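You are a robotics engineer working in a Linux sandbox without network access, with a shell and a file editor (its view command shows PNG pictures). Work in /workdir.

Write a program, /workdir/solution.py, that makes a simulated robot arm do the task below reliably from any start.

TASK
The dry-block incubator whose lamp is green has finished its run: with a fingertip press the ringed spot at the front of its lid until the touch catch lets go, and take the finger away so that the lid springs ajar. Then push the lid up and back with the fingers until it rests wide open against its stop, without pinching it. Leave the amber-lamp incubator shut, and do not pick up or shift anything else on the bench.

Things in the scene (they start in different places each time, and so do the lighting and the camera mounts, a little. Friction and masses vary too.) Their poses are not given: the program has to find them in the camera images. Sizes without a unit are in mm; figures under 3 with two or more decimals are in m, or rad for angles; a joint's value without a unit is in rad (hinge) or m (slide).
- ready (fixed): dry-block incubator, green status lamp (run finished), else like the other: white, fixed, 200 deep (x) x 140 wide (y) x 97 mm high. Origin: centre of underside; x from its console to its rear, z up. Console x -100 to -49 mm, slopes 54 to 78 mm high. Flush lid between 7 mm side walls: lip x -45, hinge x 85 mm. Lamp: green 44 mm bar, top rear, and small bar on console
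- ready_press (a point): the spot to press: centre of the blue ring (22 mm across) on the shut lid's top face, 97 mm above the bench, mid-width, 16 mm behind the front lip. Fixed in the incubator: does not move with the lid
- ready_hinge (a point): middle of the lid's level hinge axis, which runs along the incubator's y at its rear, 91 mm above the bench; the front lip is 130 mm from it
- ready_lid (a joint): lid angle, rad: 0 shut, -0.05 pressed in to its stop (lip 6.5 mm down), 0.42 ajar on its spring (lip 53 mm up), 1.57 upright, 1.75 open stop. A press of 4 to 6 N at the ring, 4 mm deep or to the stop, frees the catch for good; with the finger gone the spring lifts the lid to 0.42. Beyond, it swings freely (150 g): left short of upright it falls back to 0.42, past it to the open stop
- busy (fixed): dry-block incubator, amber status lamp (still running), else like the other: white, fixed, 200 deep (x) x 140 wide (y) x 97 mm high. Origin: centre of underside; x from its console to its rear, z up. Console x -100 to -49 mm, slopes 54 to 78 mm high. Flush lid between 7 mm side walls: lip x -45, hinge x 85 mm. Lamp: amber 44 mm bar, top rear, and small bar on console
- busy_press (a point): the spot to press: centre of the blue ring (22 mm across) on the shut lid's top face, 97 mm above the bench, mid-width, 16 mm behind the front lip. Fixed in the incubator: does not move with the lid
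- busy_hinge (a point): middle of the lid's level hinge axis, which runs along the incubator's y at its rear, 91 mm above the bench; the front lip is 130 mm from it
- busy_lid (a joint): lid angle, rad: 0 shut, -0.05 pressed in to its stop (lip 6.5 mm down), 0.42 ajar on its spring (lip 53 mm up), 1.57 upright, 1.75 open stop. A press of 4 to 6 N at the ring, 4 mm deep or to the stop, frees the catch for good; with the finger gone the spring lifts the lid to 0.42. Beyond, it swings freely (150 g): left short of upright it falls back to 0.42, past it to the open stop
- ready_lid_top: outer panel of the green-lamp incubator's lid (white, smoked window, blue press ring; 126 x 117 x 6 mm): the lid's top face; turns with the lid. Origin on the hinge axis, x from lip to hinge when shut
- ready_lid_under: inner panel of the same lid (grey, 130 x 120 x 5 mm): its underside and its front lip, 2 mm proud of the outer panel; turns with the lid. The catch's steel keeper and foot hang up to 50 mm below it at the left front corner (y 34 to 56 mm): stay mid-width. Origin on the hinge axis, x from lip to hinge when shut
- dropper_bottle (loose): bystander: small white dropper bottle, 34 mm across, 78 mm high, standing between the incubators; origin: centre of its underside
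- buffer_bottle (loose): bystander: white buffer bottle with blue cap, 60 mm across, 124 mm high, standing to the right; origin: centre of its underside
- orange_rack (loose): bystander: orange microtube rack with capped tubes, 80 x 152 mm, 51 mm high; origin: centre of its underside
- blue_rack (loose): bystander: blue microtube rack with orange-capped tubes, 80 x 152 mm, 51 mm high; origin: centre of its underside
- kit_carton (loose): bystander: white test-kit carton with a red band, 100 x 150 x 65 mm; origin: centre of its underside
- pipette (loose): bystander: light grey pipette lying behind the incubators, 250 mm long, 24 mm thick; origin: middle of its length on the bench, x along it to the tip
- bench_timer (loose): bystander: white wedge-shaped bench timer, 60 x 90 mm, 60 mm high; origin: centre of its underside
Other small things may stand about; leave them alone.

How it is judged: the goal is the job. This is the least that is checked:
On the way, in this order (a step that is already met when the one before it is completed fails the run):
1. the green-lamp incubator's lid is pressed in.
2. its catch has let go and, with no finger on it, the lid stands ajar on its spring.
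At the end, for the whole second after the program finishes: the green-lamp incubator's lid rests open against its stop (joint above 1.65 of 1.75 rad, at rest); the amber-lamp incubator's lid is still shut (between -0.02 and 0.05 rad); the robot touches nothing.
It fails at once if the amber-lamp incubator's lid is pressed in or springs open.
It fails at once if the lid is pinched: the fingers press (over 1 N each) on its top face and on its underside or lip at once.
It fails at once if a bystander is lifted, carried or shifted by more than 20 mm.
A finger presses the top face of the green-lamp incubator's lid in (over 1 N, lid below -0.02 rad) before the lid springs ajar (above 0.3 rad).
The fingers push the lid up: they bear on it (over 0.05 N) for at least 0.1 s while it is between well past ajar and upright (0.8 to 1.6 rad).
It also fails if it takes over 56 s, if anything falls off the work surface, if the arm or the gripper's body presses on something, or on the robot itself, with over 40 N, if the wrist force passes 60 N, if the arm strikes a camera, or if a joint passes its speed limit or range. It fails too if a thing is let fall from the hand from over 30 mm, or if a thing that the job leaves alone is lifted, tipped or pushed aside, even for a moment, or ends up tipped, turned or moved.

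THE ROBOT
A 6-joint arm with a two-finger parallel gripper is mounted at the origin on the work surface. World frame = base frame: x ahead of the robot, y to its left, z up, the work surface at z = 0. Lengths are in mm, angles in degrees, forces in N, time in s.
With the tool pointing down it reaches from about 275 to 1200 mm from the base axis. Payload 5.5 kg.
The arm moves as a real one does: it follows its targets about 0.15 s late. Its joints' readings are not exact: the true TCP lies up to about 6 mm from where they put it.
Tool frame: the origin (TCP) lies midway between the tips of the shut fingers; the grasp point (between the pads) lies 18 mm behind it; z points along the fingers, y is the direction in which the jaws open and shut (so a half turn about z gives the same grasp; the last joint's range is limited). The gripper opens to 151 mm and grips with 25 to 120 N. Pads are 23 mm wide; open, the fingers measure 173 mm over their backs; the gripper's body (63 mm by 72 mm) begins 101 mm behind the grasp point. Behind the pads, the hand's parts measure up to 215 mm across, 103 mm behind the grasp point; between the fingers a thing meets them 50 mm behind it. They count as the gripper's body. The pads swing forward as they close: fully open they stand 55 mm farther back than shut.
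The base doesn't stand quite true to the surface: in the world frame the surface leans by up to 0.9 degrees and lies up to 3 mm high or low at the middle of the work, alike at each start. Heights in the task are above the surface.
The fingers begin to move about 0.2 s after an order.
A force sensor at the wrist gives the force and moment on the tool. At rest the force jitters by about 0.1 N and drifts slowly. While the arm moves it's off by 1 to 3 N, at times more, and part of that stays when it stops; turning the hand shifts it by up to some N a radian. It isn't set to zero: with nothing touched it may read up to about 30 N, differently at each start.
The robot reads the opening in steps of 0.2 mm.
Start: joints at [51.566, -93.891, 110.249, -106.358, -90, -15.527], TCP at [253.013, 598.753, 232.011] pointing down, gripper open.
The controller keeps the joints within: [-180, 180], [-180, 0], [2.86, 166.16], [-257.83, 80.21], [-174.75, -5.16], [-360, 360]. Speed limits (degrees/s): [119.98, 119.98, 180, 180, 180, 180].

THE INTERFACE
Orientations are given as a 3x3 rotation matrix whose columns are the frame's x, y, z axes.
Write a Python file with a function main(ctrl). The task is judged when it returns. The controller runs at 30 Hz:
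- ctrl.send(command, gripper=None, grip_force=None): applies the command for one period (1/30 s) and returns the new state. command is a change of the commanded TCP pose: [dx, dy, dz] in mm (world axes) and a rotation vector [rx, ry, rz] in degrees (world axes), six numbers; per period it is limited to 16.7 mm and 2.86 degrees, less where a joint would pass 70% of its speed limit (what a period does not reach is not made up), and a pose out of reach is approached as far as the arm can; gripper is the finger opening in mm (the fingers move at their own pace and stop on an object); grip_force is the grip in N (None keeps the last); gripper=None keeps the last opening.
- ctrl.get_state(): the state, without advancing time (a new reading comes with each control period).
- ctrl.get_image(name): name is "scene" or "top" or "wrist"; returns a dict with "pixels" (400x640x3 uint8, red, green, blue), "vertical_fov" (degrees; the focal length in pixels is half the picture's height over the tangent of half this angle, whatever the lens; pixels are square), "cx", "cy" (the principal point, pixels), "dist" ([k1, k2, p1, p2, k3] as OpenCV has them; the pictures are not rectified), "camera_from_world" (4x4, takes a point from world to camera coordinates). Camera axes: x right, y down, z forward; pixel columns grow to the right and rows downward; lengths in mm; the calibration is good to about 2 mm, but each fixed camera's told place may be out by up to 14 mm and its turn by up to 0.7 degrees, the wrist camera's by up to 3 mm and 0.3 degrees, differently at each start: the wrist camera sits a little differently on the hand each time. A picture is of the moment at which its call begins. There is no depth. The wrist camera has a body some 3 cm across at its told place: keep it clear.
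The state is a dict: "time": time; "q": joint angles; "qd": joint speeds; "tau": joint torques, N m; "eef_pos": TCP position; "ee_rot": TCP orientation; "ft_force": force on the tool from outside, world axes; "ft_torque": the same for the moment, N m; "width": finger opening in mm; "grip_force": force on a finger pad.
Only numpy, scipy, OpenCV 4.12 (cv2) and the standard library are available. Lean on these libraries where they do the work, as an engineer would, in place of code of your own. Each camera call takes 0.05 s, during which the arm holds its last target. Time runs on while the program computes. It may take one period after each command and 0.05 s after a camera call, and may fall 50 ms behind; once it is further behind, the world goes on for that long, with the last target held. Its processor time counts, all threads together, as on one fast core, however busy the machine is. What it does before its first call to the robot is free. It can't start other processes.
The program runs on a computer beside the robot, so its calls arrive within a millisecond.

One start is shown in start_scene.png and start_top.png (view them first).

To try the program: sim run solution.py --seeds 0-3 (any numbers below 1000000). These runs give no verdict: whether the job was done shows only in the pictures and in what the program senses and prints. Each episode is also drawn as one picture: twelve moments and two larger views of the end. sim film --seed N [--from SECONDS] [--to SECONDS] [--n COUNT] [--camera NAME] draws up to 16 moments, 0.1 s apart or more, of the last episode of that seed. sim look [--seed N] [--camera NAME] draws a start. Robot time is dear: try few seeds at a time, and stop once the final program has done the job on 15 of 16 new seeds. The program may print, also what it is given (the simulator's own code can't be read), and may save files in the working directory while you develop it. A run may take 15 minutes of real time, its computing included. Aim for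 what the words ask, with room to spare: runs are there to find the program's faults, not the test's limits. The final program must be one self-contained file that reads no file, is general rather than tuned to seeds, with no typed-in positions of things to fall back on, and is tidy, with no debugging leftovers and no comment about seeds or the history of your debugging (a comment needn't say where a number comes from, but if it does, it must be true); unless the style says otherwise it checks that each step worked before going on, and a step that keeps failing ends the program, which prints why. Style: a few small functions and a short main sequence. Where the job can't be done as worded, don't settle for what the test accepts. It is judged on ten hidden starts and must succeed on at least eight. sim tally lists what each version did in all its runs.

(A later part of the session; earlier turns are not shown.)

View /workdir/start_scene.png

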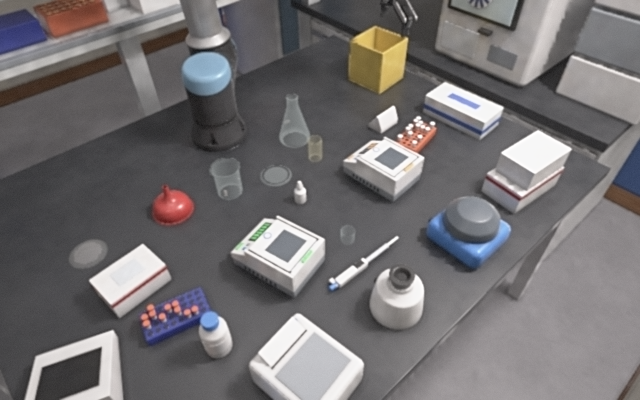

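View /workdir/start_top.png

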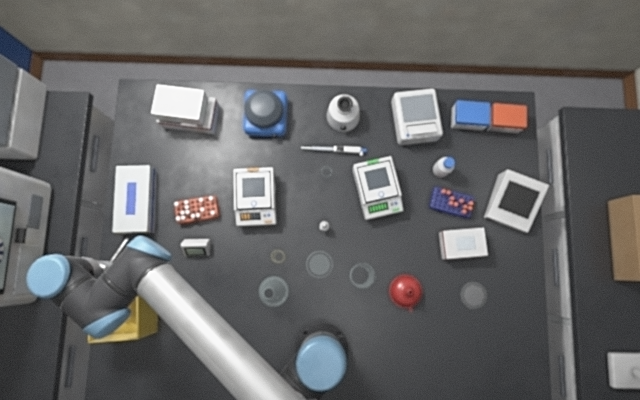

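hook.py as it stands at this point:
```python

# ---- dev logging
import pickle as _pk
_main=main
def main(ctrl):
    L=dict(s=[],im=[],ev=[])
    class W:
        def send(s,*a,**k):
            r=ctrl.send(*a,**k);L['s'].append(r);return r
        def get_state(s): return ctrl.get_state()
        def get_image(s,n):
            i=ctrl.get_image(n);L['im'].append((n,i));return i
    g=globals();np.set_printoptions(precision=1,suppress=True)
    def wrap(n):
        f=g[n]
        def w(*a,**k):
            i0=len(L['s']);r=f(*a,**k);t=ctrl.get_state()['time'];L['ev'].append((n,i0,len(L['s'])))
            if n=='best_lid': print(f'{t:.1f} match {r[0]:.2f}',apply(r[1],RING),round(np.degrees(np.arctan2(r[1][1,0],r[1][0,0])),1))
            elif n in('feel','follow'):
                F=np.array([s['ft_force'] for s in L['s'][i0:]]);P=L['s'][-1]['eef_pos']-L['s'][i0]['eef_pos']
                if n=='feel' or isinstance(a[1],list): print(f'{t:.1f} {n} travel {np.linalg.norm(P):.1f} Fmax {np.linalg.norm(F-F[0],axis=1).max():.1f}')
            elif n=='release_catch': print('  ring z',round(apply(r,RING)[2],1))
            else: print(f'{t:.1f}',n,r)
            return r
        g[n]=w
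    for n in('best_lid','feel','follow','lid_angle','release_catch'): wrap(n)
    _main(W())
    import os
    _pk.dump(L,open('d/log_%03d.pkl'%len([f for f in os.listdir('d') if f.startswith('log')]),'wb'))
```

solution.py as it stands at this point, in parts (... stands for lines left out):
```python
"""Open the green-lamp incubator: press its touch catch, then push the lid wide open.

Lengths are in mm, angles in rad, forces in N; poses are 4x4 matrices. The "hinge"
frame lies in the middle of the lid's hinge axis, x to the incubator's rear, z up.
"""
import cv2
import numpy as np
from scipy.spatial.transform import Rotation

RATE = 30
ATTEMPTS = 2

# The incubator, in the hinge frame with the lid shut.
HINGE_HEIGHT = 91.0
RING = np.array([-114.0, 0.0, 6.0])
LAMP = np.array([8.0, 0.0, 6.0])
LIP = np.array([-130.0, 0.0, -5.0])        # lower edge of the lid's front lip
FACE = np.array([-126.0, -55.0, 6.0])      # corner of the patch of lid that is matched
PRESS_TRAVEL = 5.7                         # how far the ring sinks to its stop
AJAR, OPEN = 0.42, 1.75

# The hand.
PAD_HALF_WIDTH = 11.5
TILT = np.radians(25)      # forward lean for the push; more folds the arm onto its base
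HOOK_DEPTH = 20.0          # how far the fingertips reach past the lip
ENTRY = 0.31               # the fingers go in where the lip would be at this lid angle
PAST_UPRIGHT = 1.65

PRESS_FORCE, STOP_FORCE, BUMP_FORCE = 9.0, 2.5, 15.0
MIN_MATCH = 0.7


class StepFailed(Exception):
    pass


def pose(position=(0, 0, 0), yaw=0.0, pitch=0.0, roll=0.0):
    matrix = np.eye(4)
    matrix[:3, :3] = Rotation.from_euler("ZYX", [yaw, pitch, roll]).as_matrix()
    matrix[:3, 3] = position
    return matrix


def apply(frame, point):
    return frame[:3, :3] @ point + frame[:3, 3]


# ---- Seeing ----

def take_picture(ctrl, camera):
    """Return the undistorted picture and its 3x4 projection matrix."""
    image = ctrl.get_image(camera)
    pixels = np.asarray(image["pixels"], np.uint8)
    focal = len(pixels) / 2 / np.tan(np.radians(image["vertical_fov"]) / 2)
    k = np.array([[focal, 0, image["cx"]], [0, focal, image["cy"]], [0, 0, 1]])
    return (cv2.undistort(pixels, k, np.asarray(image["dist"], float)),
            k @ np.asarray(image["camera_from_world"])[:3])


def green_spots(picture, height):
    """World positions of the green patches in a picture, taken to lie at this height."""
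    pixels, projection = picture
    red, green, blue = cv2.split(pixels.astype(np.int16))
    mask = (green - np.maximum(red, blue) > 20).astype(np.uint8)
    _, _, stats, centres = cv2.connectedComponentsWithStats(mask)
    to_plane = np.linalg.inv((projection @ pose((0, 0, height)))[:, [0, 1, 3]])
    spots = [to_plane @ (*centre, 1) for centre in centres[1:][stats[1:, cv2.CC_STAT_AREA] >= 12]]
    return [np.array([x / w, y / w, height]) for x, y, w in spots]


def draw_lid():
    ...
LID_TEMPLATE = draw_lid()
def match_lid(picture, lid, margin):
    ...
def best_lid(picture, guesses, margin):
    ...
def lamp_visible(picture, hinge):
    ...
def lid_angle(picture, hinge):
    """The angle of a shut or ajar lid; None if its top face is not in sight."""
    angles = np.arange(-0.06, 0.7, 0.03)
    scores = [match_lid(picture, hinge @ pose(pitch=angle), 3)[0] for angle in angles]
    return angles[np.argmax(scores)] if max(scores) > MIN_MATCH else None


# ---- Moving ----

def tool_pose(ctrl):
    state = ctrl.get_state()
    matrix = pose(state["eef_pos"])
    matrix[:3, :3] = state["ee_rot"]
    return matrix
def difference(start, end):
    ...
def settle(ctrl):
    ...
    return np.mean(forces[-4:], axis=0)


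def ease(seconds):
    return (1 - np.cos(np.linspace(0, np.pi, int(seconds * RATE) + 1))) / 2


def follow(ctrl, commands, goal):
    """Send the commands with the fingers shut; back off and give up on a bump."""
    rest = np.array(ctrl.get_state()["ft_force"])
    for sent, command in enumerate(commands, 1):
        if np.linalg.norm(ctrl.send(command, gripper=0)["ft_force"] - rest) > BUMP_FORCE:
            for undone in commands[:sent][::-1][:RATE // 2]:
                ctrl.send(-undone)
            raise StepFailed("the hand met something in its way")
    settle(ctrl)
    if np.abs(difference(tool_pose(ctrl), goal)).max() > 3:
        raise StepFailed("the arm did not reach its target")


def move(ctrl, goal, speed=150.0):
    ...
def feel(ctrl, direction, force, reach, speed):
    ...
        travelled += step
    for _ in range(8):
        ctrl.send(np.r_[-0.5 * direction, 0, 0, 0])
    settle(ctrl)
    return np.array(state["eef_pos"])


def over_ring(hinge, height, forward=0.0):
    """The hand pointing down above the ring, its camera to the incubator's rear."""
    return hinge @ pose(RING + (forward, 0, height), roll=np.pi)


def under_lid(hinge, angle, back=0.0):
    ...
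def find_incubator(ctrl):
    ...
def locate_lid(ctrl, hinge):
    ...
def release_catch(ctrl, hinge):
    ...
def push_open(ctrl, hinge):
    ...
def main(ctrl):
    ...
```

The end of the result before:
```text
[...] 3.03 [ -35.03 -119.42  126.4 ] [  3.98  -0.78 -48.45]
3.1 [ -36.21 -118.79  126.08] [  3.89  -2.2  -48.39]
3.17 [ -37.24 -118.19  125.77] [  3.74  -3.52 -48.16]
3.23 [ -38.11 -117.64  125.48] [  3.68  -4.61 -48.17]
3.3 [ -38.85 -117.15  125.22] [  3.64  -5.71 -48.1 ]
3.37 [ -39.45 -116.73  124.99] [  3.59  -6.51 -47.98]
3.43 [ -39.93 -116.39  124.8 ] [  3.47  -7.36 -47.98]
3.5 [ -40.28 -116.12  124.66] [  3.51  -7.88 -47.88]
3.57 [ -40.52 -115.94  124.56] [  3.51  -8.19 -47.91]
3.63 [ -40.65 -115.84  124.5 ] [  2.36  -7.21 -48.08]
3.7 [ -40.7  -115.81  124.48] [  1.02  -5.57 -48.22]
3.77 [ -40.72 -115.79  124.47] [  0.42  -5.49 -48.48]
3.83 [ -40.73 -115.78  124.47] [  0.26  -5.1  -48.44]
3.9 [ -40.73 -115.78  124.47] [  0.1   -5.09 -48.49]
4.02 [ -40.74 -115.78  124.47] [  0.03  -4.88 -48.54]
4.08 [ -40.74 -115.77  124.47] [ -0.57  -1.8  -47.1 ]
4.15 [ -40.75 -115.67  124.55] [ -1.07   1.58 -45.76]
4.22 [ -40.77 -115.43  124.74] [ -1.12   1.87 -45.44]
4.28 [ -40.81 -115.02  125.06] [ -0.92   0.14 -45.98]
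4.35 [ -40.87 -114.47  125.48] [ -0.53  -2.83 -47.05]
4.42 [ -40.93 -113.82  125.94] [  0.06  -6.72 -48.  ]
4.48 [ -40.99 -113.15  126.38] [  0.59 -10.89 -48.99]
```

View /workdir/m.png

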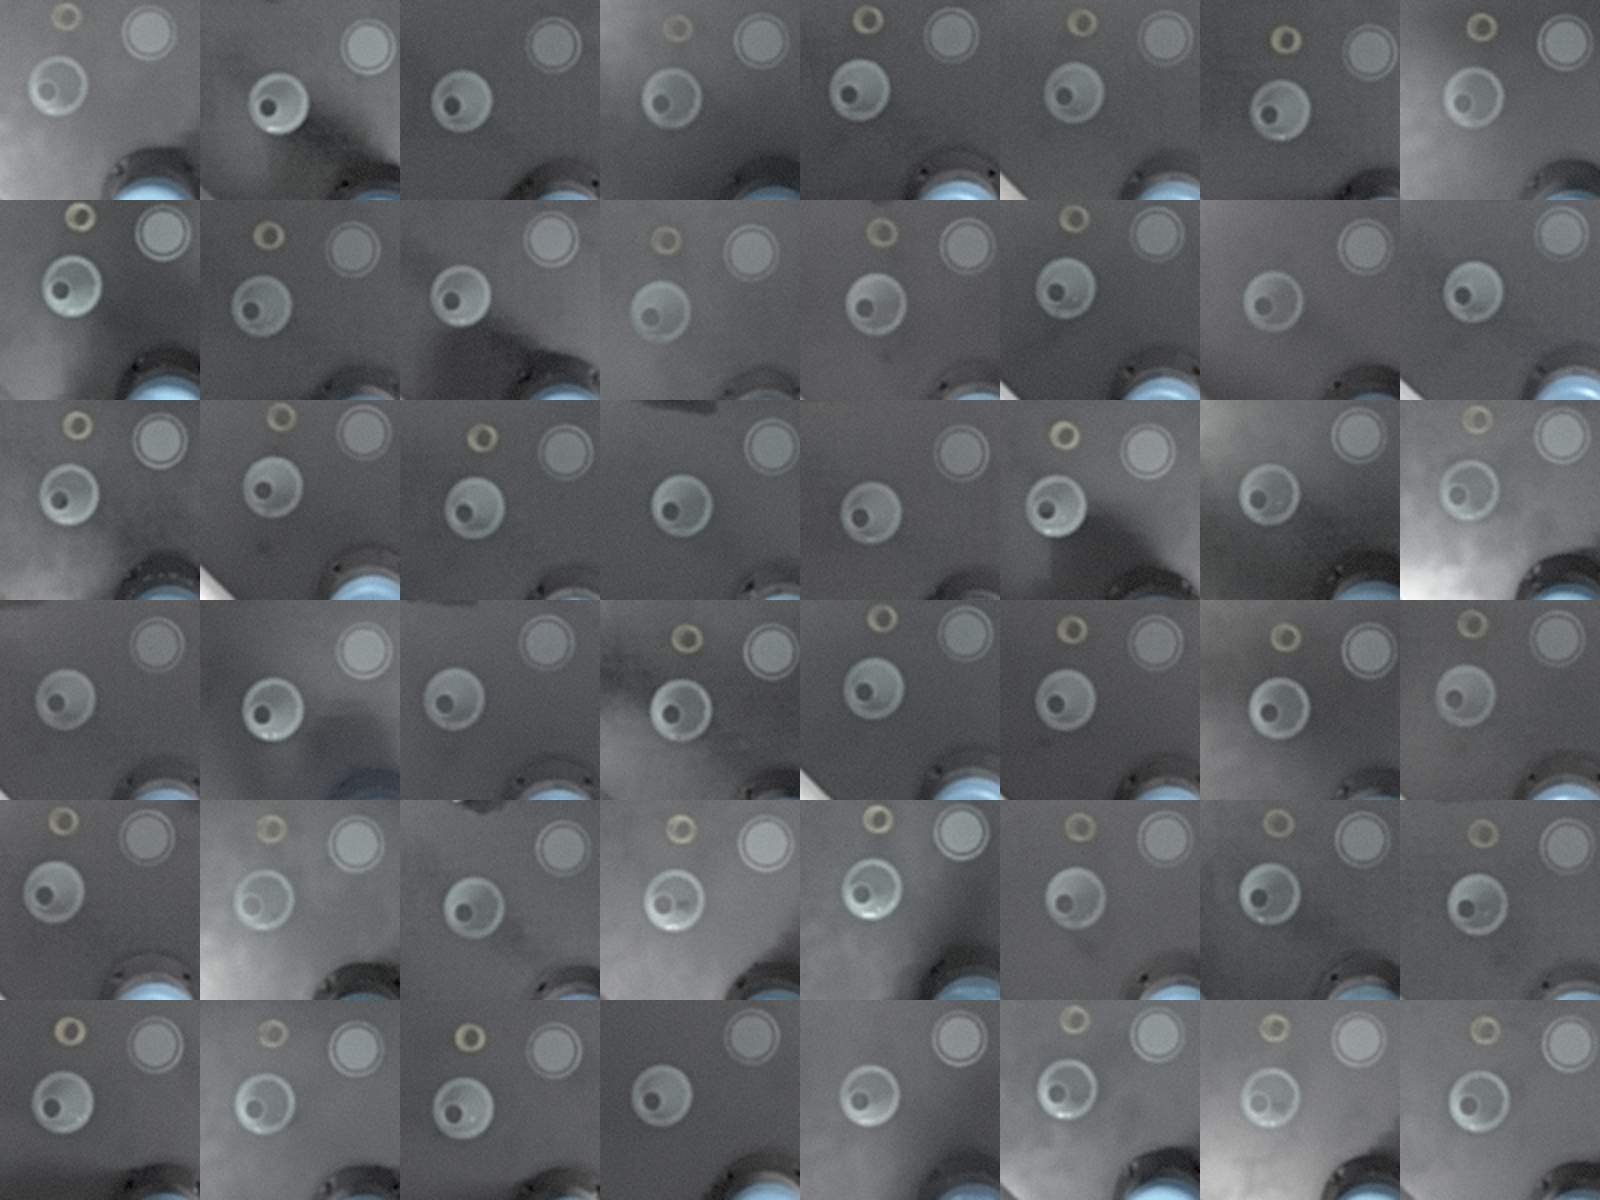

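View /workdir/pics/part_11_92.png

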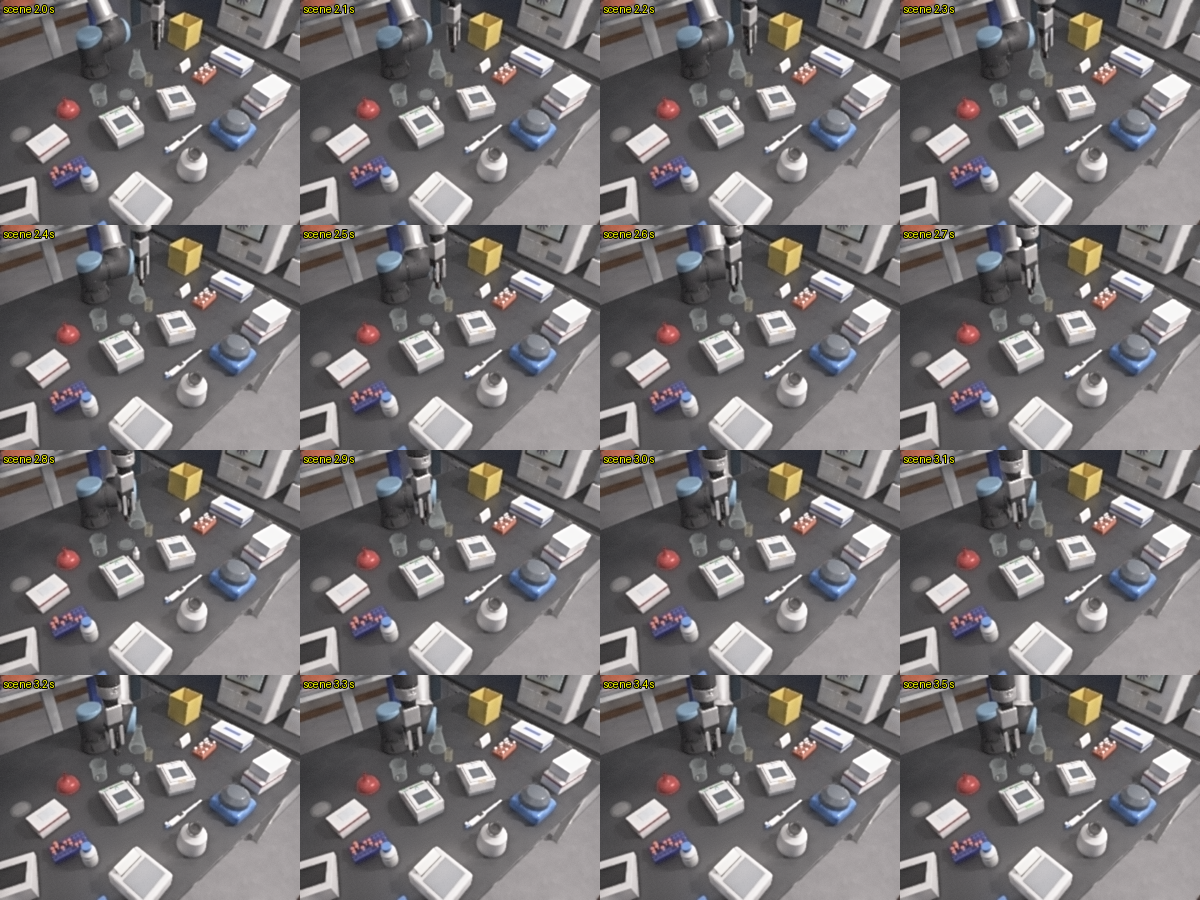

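```bash
cd /workdir; cat > t6.py <<'E'
import subprocess,cv2,numpy as np,pickle,sys
def fr(seed,a,b,cam):
    o=subprocess.run(f'sim film --seed {seed} --from {a} --to {b} --n 2 --camera {cam}',shell=True,capture_output=True,text=True).stdout.split()[-1]
    i=cv2.imread(o);return i[:,:600],i[:,600:]
rows=[]
for seed,log,ts in((92,2,[0,2.4,2.6,2.8,3.0,3.2,3.6,5,12,14.8,15.2,16]),(31,5,[0,2.4,2.6,2.8,3.0,3.2,3.4,3.6,4.5,12,16,22])):
    L=pickle.load(open(f'd/log_00{log}.pkl','rb'));T=[s['time'] for s in L['s']];Q=np.array([s['q'] for s in L['s']])
    F=[]
    for a,b in zip(ts[::2],ts[1::2]): F+=fr(seed,a,b,'top')
    t=[]
    for tt,f in zip(ts,F):
        c=cv2.resize(f[280:400,200:320],None,fx=2.5,fy=2.5,interpolation=cv2.INTER_CUBIC);d=cv2.resize(cv2.convertScaleAbs(cv2.absdiff(f,F[0]),alpha=5)[280:400,200:320],None,fx=2.5,fy=2.5)
        cv2.putText(c,f'{tt} q1 {np.interp(tt,T,Q[:,0]):.0f} q2 {np.interp(tt,T,Q[:,1]):.0f}',(5,20),0,.6,(0,255,255),2);t.append(np.vstack([c,d]))
    rows+=[np.hstack(t[:6]),np.hstack(t[6:])]
cv2.imwrite('m.png',np.vstack(rows[:2]));cv2.imwrite('m2.png',np.vstack(rows[2:]))
E
python3 t6.py
```

View /workdir/m.png

View /workdir/m2.png

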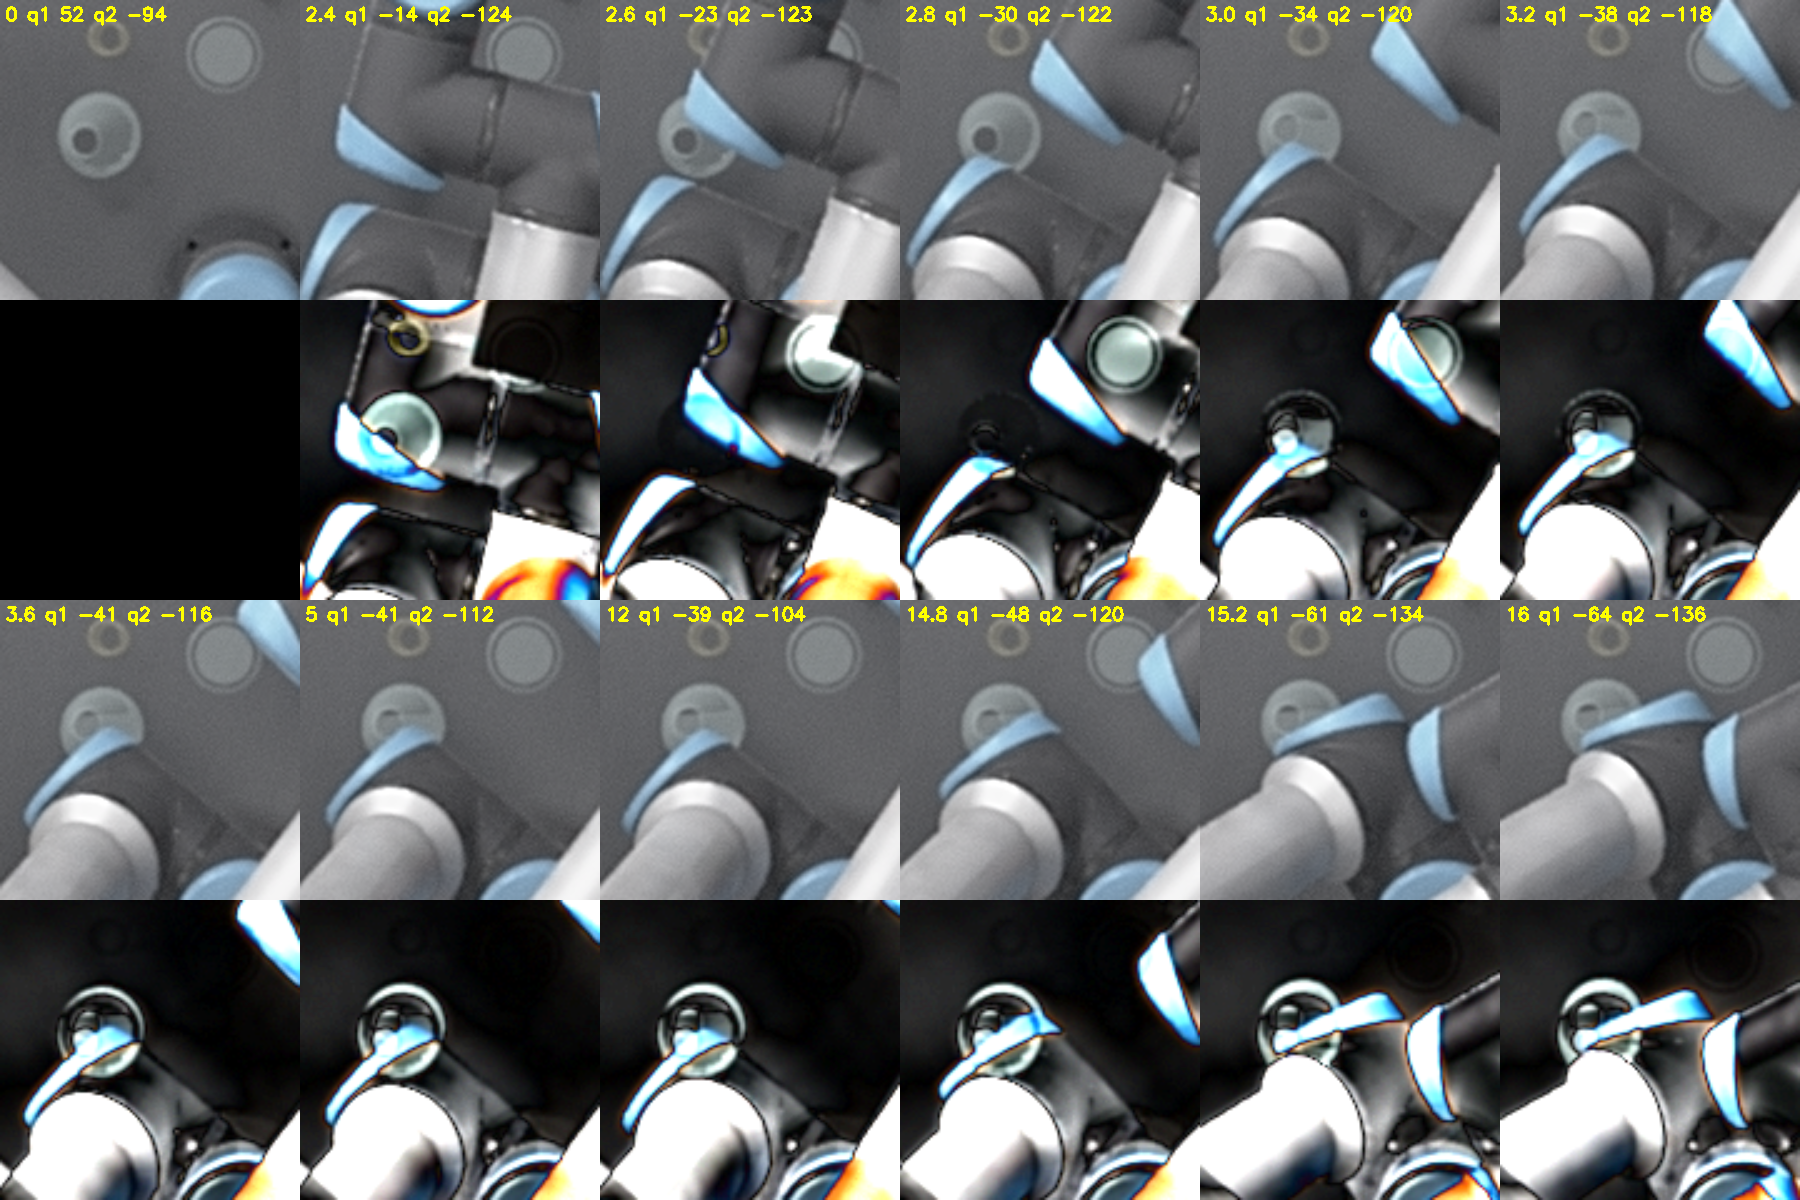

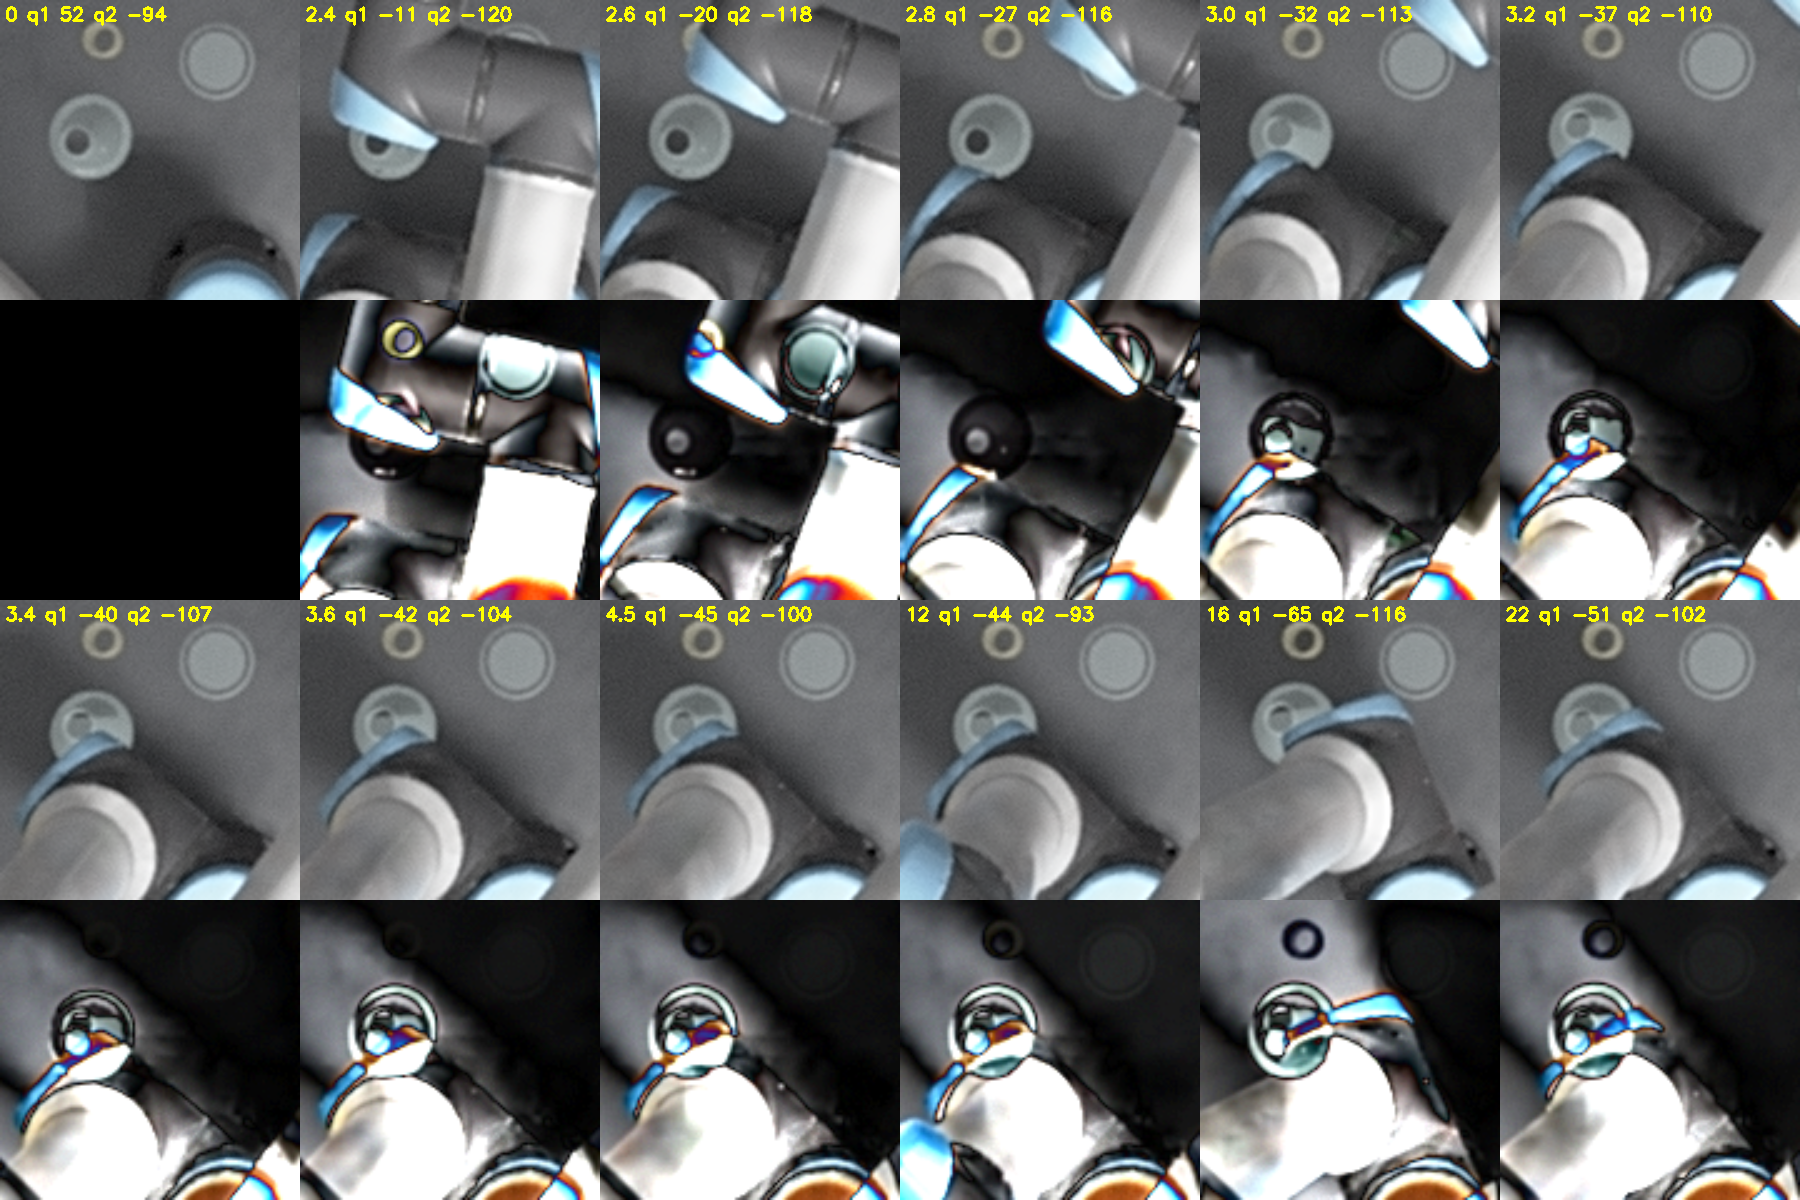

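```bash
cd /workdir; cat > t7.py <<'E'
import pickle,glob,numpy as np,solution as S,cv2
np.set_printoptions(precision=1,suppress=True,linewidth=150)
class C:
    def get_image(s,n): return s.im
c=C()
def pic(i): c.im=i;return S.take_picture(c,'')
def circles(p,p2=0.8):
    px,P=p
    plane=S.pose((0,-400,0))@np.diag([2,2,1,1])
    g=cv2.warpPerspective(px[...,1],(P@plane)[:,[0,1,3]],(210,400),flags=cv2.INTER_CUBIC|cv2.WARP_INVERSE_MAP)
    cs=cv2.HoughCircles(cv2.GaussianBlur(g,(0,0),1),cv2.HOUGH_GRADIENT_ALT,1,15,param1=40,param2=p2,minRadius=17,maxRadius=32)
    return g,np.zeros((0,3)) if cs is None else cs[0]*2+(0,-400,0)
T=[]
sets=[[i for i,s in pickle.load(open(f,'rb'))[:3]] for f in sorted(glob.glob('d/h*.pkl'))]+[[i for n,i in pickle.load(open(f,'rb'))['im'][:3]] for f in sorted(glob.glob('d/log_*'))[1:]]
for ims in sets:
    c.im=ims[0];h=S.find_incubator(c);top=pic(ims[0])
    h2=S.best_lid(pic(ims[2]),[h@S.pose(yaw=t) for t in np.radians(np.arange(-6,6,.5))],45)[1]
    W=np.array([-55,0,6.]);sh=S.apply(h2,W)-S.apply(h,W)
    g,cs=circles(top);f=[x for x in cs if x[1]>100 and x[0]<300]
    g2,cw=circles(pic(ims[1]),.7);T+=[g,g2]
    print(h2[:2,3],'top',f,'corr',[x+sh for x in f],'wrist',[x for x in cw if x[1]>100 and x[0]<300])
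cv2.imwrite('m.png',np.vstack([np.hstack(T[::2]),np.hstack(T[1::2])]))
im0=pickle.load(open('d/p0.pkl','rb'))['top'][0];R=[]
for k,f in enumerate(open('looks.txt').read().split()):
    g,cs=circles(pic(dict(im0,pixels=cv2.imread(f)[...,::-1].copy())))
    f=[x for x in cs if x[1]>60 and np.hypot(*x[:2])<350];d=[x for x in cs if abs(x[1]-30)<50 and x[0]>280]
    if len(f)!=1: print(k+10,cs.tolist())
    elif d: R.append([*f[0],*(d[0]-f[0])])
R=np.array(R);print(len(R),R.mean(0),R.std(0),R.min(0),R.max(0))
E
python3 t7.py
```

View /workdir/m.png

```text
[ 606.3 -195.8] top [array([192. , 204. ,  48.8])] corr [array([201. , 177. ,  48.8])] wrist [array([216. , 178. ,  48.7])]
[669.7 184.9] top [array([194. , 188. ,  50.4])] corr [array([207.4, 187. ,  50.4])] wrist []
[ 591.7 -174.6] top [array([220. , 194. ,  51.3])] corr [array([203.8, 179.5,  51.3])] wrist [array([204. , 178. ,  52.6])]
[ 590.2 -180.5] top [array([188. , 200. ,  50.6])] corr [array([205.4, 180.4,  50.6])] wrist [array([214. , 178. ,  49.6]), array([ 54. , 356. ,  37.6])]
[672.5 161.8] top [array([206. , 176. ,  51.3])] corr [array([207.6, 179.7,  51.3])] wrist []
[592.5 209.5] top [array([214. , 184. ,  49.3])] corr [array([205.2, 179. ,  49.3])] wrist [array([ 52. , 160. ,  51.3])]
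[ 648.2 -283.6] top [array([220. , 188. ,  50.3])] corr [array([201.8, 177.3,  50.3])] wrist [array([222. , 170. ,  45.7])]
10 [[320.0, 62.0, 45.63842010498047], [226.0, 228.0, 48.90079879760742], [274.0, -96.0, 44.912208557128906], [222.0, -252.0, 47.526947021484375]]
31 [[284.0, 64.0, 45.4400634765625], [190.0, 232.0, 50.447505950927734], [182.0, -254.0, 50.63178634643555], [240.0, -94.0, 44.86859893798828]]
36 [[300.0, 66.0, 45.87233352661133], [206.0, 234.0, 51.62689208984375], [258.0, -90.0, 44.831207275390625], [206.0, -258.0, 55.14282989501953]]
42 [[310.0, 64.0, 46.02798080444336], [218.0, 236.0, 52.080562591552734], [264.0, -92.0, 45.430908203125], [212.0, -258.0, 53.23652267456055]]
59 [[298.0, 64.0, 46.027435302734375], [202.0, 238.0, 52.20809555053711], [252.0, -94.0, 44.64319610595703], [196.0, -258.0, 51.77476119995117]]
94 [[302.0, 62.0, 46.283714294433594], [206.0, 238.0, 49.980899810791016], [254.0, -94.0, 45.353912353515625], [194.0, -260.0, 56.252723693847656]]
126 [ 202.4  206.8   50.2   98.9 -167.7   -4.3] [12.5 13.2  0.8  3.8  2.9  0.8] [ 178.   176.    48.3   90.  -174.    -7.5] [ 226.   232.    53.   108.  -162.    -2.5]
```

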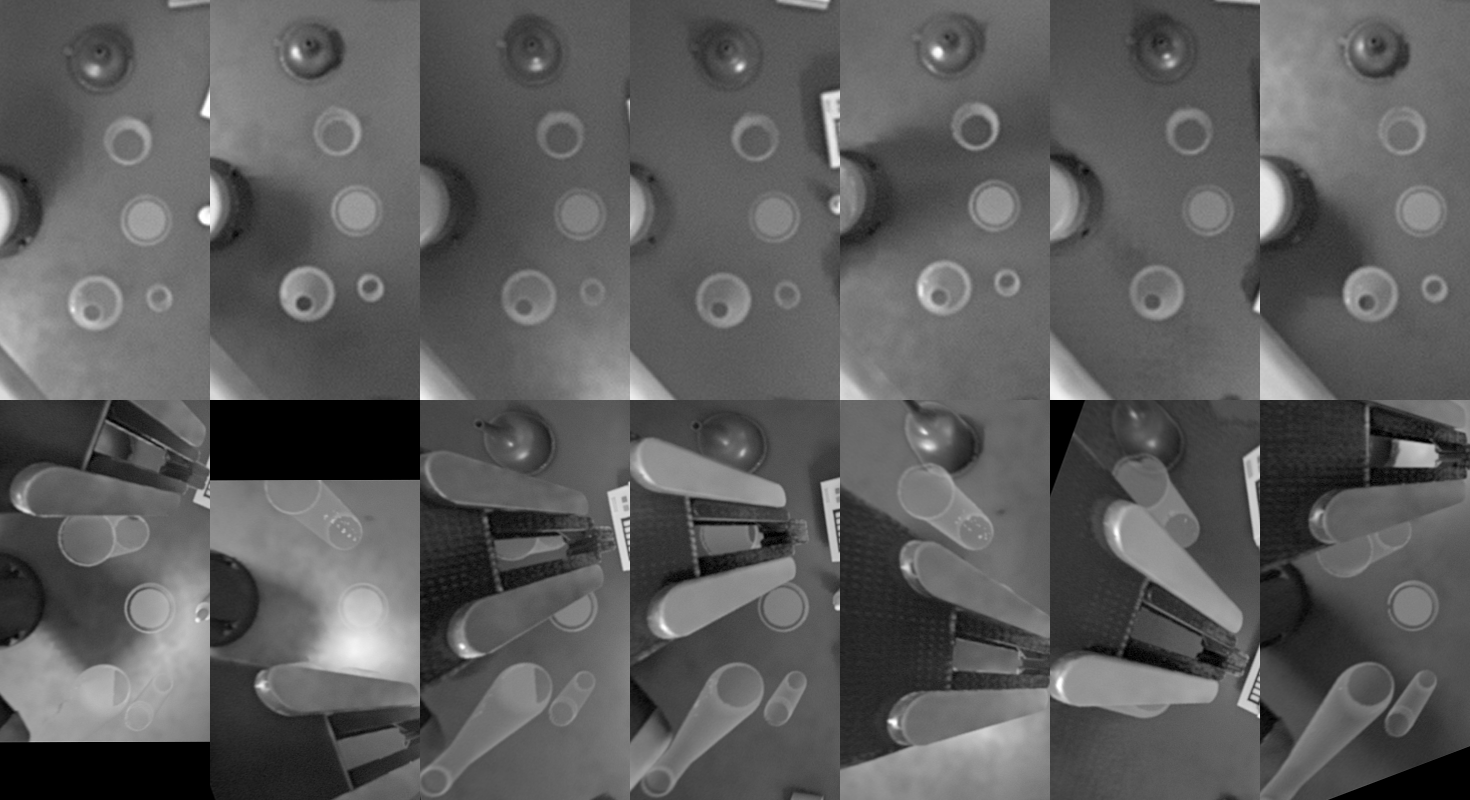

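```bash
cd /workdir; cp solution.py d/v1.py; python3 - <<'E'
s=open('solution.py').read()
def between(a,b): return s[s.index(a):s.index(b)]
head='''"""Open the green-lamp incubator: press its touch catch, then push the lid wide open.

The arm's shoulder housing is low enough to knock vessels standing near the base, so
the hand leans in from the left as far as it must for the base to stop short of them.

Lengths are in mm, angles in rad, forces in N; poses are 4x4 matrices. The "hinge"
frame lies in the middle of the lid's hinge axis, x to the incubator's rear, z up.
"""
from collections import namedtuple

import cv2
import numpy as np
from scipy.spatial.transform import Rotation

RATE = 30
ATTEMPTS = 2
MIN_MATCH = 0.7
PRESS_FORCE, STOP_FORCE, BUMP_FORCE = 9.0, 2.5, 20.0

# The incubator, in the hinge frame with the lid shut.
HINGE_HEIGHT = 91.0
RING = np.array([-114.0, 0.0, 6.0])
LAMP = np.array([8.0, 0.0, 6.0])
LIP = np.array([-130.0, 0.0, -5.0])     # lower edge of the lid's front lip
FACE = np.array([-126.0, -55.0, 6.0])   # corner of the patch of lid that is matched
PRESS_TRAVEL = 5.7                      # how far the ring sinks to its stop
AJAR, OPEN = 0.42, 1.75

# The robot.
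WRIST_BEHIND_TCP, WRIST_OFFSET = 399.0, 174.15
SHOULDER_RADIUS, SHOULDER_REACH = 76.0, 280.0
PAD_HALF_WIDTH, FINGER_THICKNESS, FINGER_LINK = 11.5, 11.0, 80.0

# The way the job is done.
NECK_RADIUS = 18.0                      # allowed for a vessel at the shoulder's height
LEANS = np.radians(np.arange(10, 56, 5))
PRESS_TILT, PUSH_TILT = np.radians([-20, 15])
PUSH_OPENING = 100.0
ENTRY, UPRIGHT = 0.28, 1.62             # lid angles between which the finger is swung
FAR_VIEW, NEAR_VIEW = (-114, 110, 190), (-130, 70, 160)

# The hinge pose, the vessels near the base, and the room the shoulder is to leave them.
Site = namedtuple("Site", "hinge vessels room")


'''
common=between('class StepFailed','def green_spots')
see=between('def green_spots','# ---- Moving')
vess='''def vessels_near_base(picture):
    """World positions of the round things that stand in or near the shoulder's sweep."""
    pixels, projection = picture
    bench = pose((0, -400, 0)) @ np.diag([2, 2, 1, 1])
    plan = cv2.warpPerspective(pixels[..., 1], (projection @ bench)[:, [0, 1, 3]], (210, 400),
                               flags=cv2.INTER_CUBIC | cv2.WARP_INVERSE_MAP)
    circles = cv2.HoughCircles(cv2.GaussianBlur(plan, (0, 0), 1), cv2.HOUGH_GRADIENT_ALT, 1, 15,
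                               param1=40, param2=0.8, minRadius=17, maxRadius=32)
    centres = [] if circles is None else [apply(bench, (x, y, 0)) for x, y, _ in circles[0]]
    return [centre for centre in centres if 180 < np.linalg.norm(centre) < SHOULDER_REACH + 60]


'''
rest='''# ---- Posing the hand ----

def base_angle(tool):
    """The base joint's angle for a tool pose."""
    x, y, _ = apply(tool, (0, 0, -WRIST_BEHIND_TCP))
    return np.arctan2(y, x) - np.arcsin(WRIST_OFFSET / np.hypot(x, y))


def base_limit(vessels, room):
    """The lowest base angle at which the shoulder, a quarter turn to its left, leaves `room`."""
    gap = SHOULDER_RADIUS + NECK_RADIUS + room
    return max((np.arctan2(y, x) + np.arcsin(gap / np.hypot(x, y)) - np.pi / 2
                for x, y, _ in vessels), default=-np.pi)


def hand(site, point, tilt=PRESS_TILT, tip=(-PAD_HALF_WIDTH, -FINGER_THICKNESS, 0)):
    """The tool pose that puts `tip` (by default the shut fingers' lowest corner) on `point`.

    The jaws open along the incubator, the camera is on the right, the fingers point
    rearward by `tilt`, and the wrist leans left no further than the shoulder needs.
    """
    def leaning(lean):
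        return (site.hinge @ pose(point, pitch=-tilt, roll=-lean)
                @ pose(yaw=-np.pi / 2, roll=np.pi) @ pose(np.negative(tip)))

    angles = np.maximum.accumulate([base_angle(leaning(lean)) for lean in LEANS])
    if angles[-1] < base_limit(site.vessels, 0):
        raise StepFailed("the lid cannot be reached without the shoulder knocking a vessel")
    return leaning(np.interp(base_limit(site.vessels, site.room), angles, LEANS))


def under_lid(site, angle, offset=(0, 0, 0)):
    """The tool pose in which the open hand's front finger bears the lid at `angle`.

    A low lid rests with its lip on the pad, a steep one on the fingertip. The finger
    draws out a little as the lid rises, so that the lip never has to slide up the pad.
    """
    depth = np.interp(angle, (ENTRY, 0.9), (22, 15))
    point = (apply(pose(pitch=angle), LIP) + (0, -5, 0)
             + apply(pose(pitch=max(angle, np.pi / 2 - PUSH_TILT)), (depth, 0, 0)))
    setback = FINGER_LINK - np.sqrt(FINGER_LINK ** 2 - (PUSH_OPENING / 2) ** 2)
    return hand(site, point + offset, PUSH_TILT, (-PAD_HALF_WIDTH, PUSH_OPENING / 2, -setback))


'''+between('# ---- Moving','def follow')+'''def follow(ctrl, commands, goal, opening):
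    """Send the commands and check the arrival; back off and give up on a bump."""
    rest = np.array(ctrl.get_state()["ft_force"])
    for sent, command in enumerate(commands, 1):
        if np.linalg.norm(ctrl.send(command, gripper=opening)["ft_force"] - rest) > BUMP_FORCE:
            for undone in commands[:sent][::-1][:RATE // 2]:
                ctrl.send(-undone)
            raise StepFailed("the hand met something in its way")
    settle(ctrl)
    if np.abs(difference(tool_pose(ctrl), goal)).max() > 3:
        raise StepFailed("the arm did not reach its target")
    if abs(ctrl.get_state()["width"] - opening) > 3:
        raise StepFailed("the fingers did not reach their opening")


def move(ctrl, goal, opening=0.0, speed=130.0, degrees_per_s=30.0):
    step = difference(tool_pose(ctrl), goal)
    seconds = 0.4 + max(np.linalg.norm(step[:3]) / speed, np.linalg.norm(step[3:]) / degrees_per_s,
                        abs(ctrl.get_state()["width"] - opening) / 70)
    follow(ctrl, np.outer(np.diff(ease(seconds)), step), goal, opening)


'''+between('def feel','def over_ring')+'''def look(ctrl, site, viewpoint=NEAR_VIEW):
    move(ctrl, hand(site, viewpoint))
    return take_picture(ctrl, "wrist")


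# ---- The steps ----

def survey(ctrl):
    """Find, roughly, the lid with a green lamp behind it and the vessels near the base."""
    for _ in range(ATTEMPTS):
        picture = take_picture(ctrl, "top")
        guesses = [pose(spot, yaw) @ pose(-LAMP)
                   for spot in green_spots(picture, HINGE_HEIGHT + LAMP[2])
                   for yaw in np.radians(np.arange(-60, 61, 4))]
        score, hinge = best_lid(picture, guesses, 6)
        if score > MIN_MATCH:
            return Site(hinge, vessels_near_base(picture), room=45)
    raise StepFailed("found no incubator with a green lamp")


def approach(ctrl, site):
    """Carry the hand upright, turning it, to where the wrist will be for the first look."""
    view = hand(site, FAR_VIEW)
    upright = site.hinge @ pose(yaw=-np.pi / 2, roll=np.pi)
    upright[:3, 3] = *apply(view, (0, 0, -WRIST_BEHIND_TCP))[:2], view[2, 3]
    move(ctrl, upright, speed=250, degrees_per_s=50)


def refine(ctrl, site):
    """Locate the lid with the wrist camera; the vessels share the top camera's error."""
    for viewpoint, margin, turn in ((FAR_VIEW, 45, 12), (NEAR_VIEW, 12, 3)):
        picture = look(ctrl, site, viewpoint)
        guesses = [site.hinge @ pose(yaw=yaw) for yaw in np.radians(np.linspace(-turn, turn, 13))]
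        score, hinge = best_lid(picture, guesses, margin)
        if score < MIN_MATCH or not lamp_visible(picture, hinge):
            raise StepFailed("the wrist camera does not see a shut lid with a green lamp")
        shift = apply(hinge, RING / 2) - apply(site.hinge, RING / 2)
        site = Site(hinge, [vessel + shift for vessel in site.vessels], room=13)
    return site


def release_catch(ctrl, site):
    """Press the ring and let the lid spring ajar; return the site at its felt height."""
    for attempt in range(ATTEMPTS):
        move(ctrl, hand(site, RING + (0, 0, 18)), speed=100)
        bottom = feel(ctrl, -site.hinge[:3, 2], PRESS_FORCE + 4 * attempt, reach=42, speed=8)
        rise = bottom[2] + PRESS_TRAVEL - hand(site, RING)[2, 3]
        site = site._replace(hinge=pose((0, 0, rise)) @ site.hinge)
        move(ctrl, hand(site, RING + (15, 0, 80)), speed=80)
        angle = lid_angle(look(ctrl, site), site.hinge)
        if angle is None:
            raise StepFailed("lost sight of the lid after the press")
        if abs(angle - AJAR) < 0.12:
            return site
        if angle > 0.12:
            raise StepFailed(f"the lid stands at {angle:.2f} rad, neither shut nor ajar")
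    raise StepFailed("the catch does not let go")


def push_open(ctrl, site):
    """Swing the lid upright, ease it onto its stop and take the hand away."""
    arc = [under_lid(site, ENTRY + part * (UPRIGHT - ENTRY)) for part in ease(4.0)]
    steps = [difference(*pair) for pair in zip(arc, arc[1:])]
    for _ in range(ATTEMPTS):
        move(ctrl, under_lid(site, ENTRY, offset=(-20, 25, 70)), PUSH_OPENING)
        move(ctrl, arc[0], PUSH_OPENING, speed=80)
        follow(ctrl, steps, arc[-1], PUSH_OPENING)
        feel(ctrl, (site.hinge @ pose(pitch=OPEN))[:3, 2], STOP_FORCE, reach=28, speed=3.5)
        move(ctrl, under_lid(site, UPRIGHT, offset=(-15, 15, 60)), PUSH_OPENING, speed=80)
        picture = look(ctrl, site)
        # An open lid turns its top face away and hides the lamp.
        if lid_angle(picture, site.hinge) is None and not lamp_visible(picture, site.hinge):
            return
    raise StepFailed("the lid does not stay open")


def main(ctrl):
    try:
        site = survey(ctrl)
        approach(ctrl, site)
        site = refine(ctrl, site)
        site = release_catch(ctrl, site)
        push_open(ctrl, site)
        print("Done: the lid rests open against its stop.")
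    except StepFailed as failure:
        print(f"Stopped: {failure}.")
'''
open('solution.py','w').write(head+common+vess+see+rest)
h=open('hook.py').read().replace("round(apply(r,RING)[2],1))","round(apply(r.hinge,RING)[2],1),'vessels',r.vessels,'limit',np.degrees(base_limit(r.vessels,r.room)).round(1))").replace("    import os\n","    import os\n    q=np.array([s['q'] for s in L['s']]);print('q',q.min(0),q.max(0),'lean',max(np.degrees(np.arccos(-s['ee_rot'][2][2])) for s in L['s']).round())\n")
open('hook.py','w').write(h)
E
cat > t8.py <<'E'
import numpy as np,solution as S
from scipy.spatial.transform import Rotation as Ro
np.set_printoptions(precision=1,suppress=True,linewidth=170)
rng=np.random.default_rng(0);V=[np.array([204.6,180,0])];print(np.degrees([S.base_limit(V,r) for r in(0,13,45)]))
def path(a,b):
    d=S.difference(a,b);o=[]
    for u in np.linspace(0,1,11):
        T=np.eye(4);T[:3,3]=a[:3,3]+u*d[:3];T[:3,:3]=Ro.from_rotvec(u*d[3:],degrees=True).as_matrix()@a[:3,:3];o.append(np.degrees(S.base_angle(T)))
    return min(o)
def run(x,y,yaw):
    h=S.pose((x,y,97),np.radians(yaw))@S.pose(-S.RING);s=S.Site(h,V,13);s0=s._replace(room=45)
    v=S.hand(s0,S.FAR_VIEW);u=h@S.pose(yaw=-np.pi/2,roll=np.pi);u[:3,3]=*S.apply(v,(0,0,-399))[:2],v[2,3]
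    W=[u,v,S.hand(s,S.NEAR_VIEW),S.hand(s,S.RING+(0,0,18)),S.hand(s,S.RING+(15,0,80)),S.hand(s,S.NEAR_VIEW),S.under_lid(s,.28,(-20,25,70)),S.under_lid(s,.28),S.under_lid(s,.9),S.under_lid(s,1.62),S.under_lid(s,1.62,(-15,15,60)),S.hand(s,S.NEAR_VIEW)]
    return np.array([path(a,b) for a,b in zip(W,W[1:])]),np.degrees(np.arcsin([-(h[:3,1]@w[:3,2]) for w in W]))
for c in[(520,-205,0),(470,-290,-24),(470,-290,0),(470,-290,12),(470,-250,24),(470,-130,0),(470,-130,24),(470,170,24),(580,-290,24)]:
    try: print(c,*run(*c))
    except S.StepFailed as e: print(c,e)
R=[];f=0
for i in range(300):
    try: a,l=run(rng.uniform(465,585),rng.uniform(-300,-140),rng.uniform(-23,23));R.append((a.min(),l.max()))
    except S.StepFailed: f+=1
R=np.array(R);print(f/300,np.percentile(R,[0,2,5,25,50,75,90,100],axis=0).T)
E
python3 t8.py
```

```text
[-28.5 -25.5 -18. ]
(520, -205, 0) [-18.  -22.9 -25.5 -25.5 -25.5 -25.5 -25.5 -25.5 -25.5 -25.5 -25.5] [ 0.  11.6 10.  14.8 13.7 10.  26.8 29.3 26.3 20.3 19.1 10. ]
(470, -290, -24) [-18.  -25.5 -25.5 -25.5 -25.5 -25.5 -25.5 -25.5 -25.5 -25.5 -25.5] [ 0.  33.  25.4 37.  36.9 25.4 36.  40.6 40.4 39.9 37.3 25.4]
(470, -290, 0) [-18.  -25.5 -25.5 -25.5 -25.5 -25.5 -25.5 -25.5 -25.5 -25.5 -25.5] [ 0.  27.5 22.2 33.  31.7 22.2 45.2 48.1 44.5 37.7 36.3 22.2]
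(470, -290, 12) [-18.  -25.5 -25.5 -25.5 -25.5 -25.5 -26.4 -26.4 -25.5 -25.5 -25.6] [ 0.  28.  23.2 34.  31.7 23.2 54.4 55.  50.4 39.5 38.9 23.2]
(470, -250, 24) the lid cannot be reached without the shoulder knocking a vessel
(470, -130, 0) [-13.3 -17.7 -23.8 -23.8 -23.2 -25.5 -25.5 -25.5 -25.6 -25.6 -25.5] [ 0.  10.  10.  10.  10.  10.  19.  21.3 18.4 12.6 11.4 10. ]
(470, -130, 24) [-11.3 -16.2 -20.8 -20.8 -19.7 -25.6 -25.6 -25.6 -25.6 -25.6 -25.6] [ 0.  10.  10.  10.  10.  10.  31.8 32.1 25.3 11.5 11.8 10. ]
(470, 170, 24) [20.1 16.2  9.8  9.8 10.2  5.   2.7  2.7  4.5  7.4  8.6] [ 0. 10. 10. 10. 10. 10. 10. 10. 10. 10. 10. 10.]
(580, -290, 24) [-18.  -25.5 -25.5 -25.5 -25.5 -26.  -26.1 -26.1 -25.5 -25.5 -25.7] [ 0.  23.7 14.9 23.7 20.6 14.9 55.  55.  48.  33.1 33.5 14.9]
0.006666666666666667 [[-27.9 -25.6 -25.6 -25.6 -25.5 -25.5 -25.5 -25.5]
 [ 11.5  14.8  17.8  24.2  30.9  38.2  44.1  55. ]]
```

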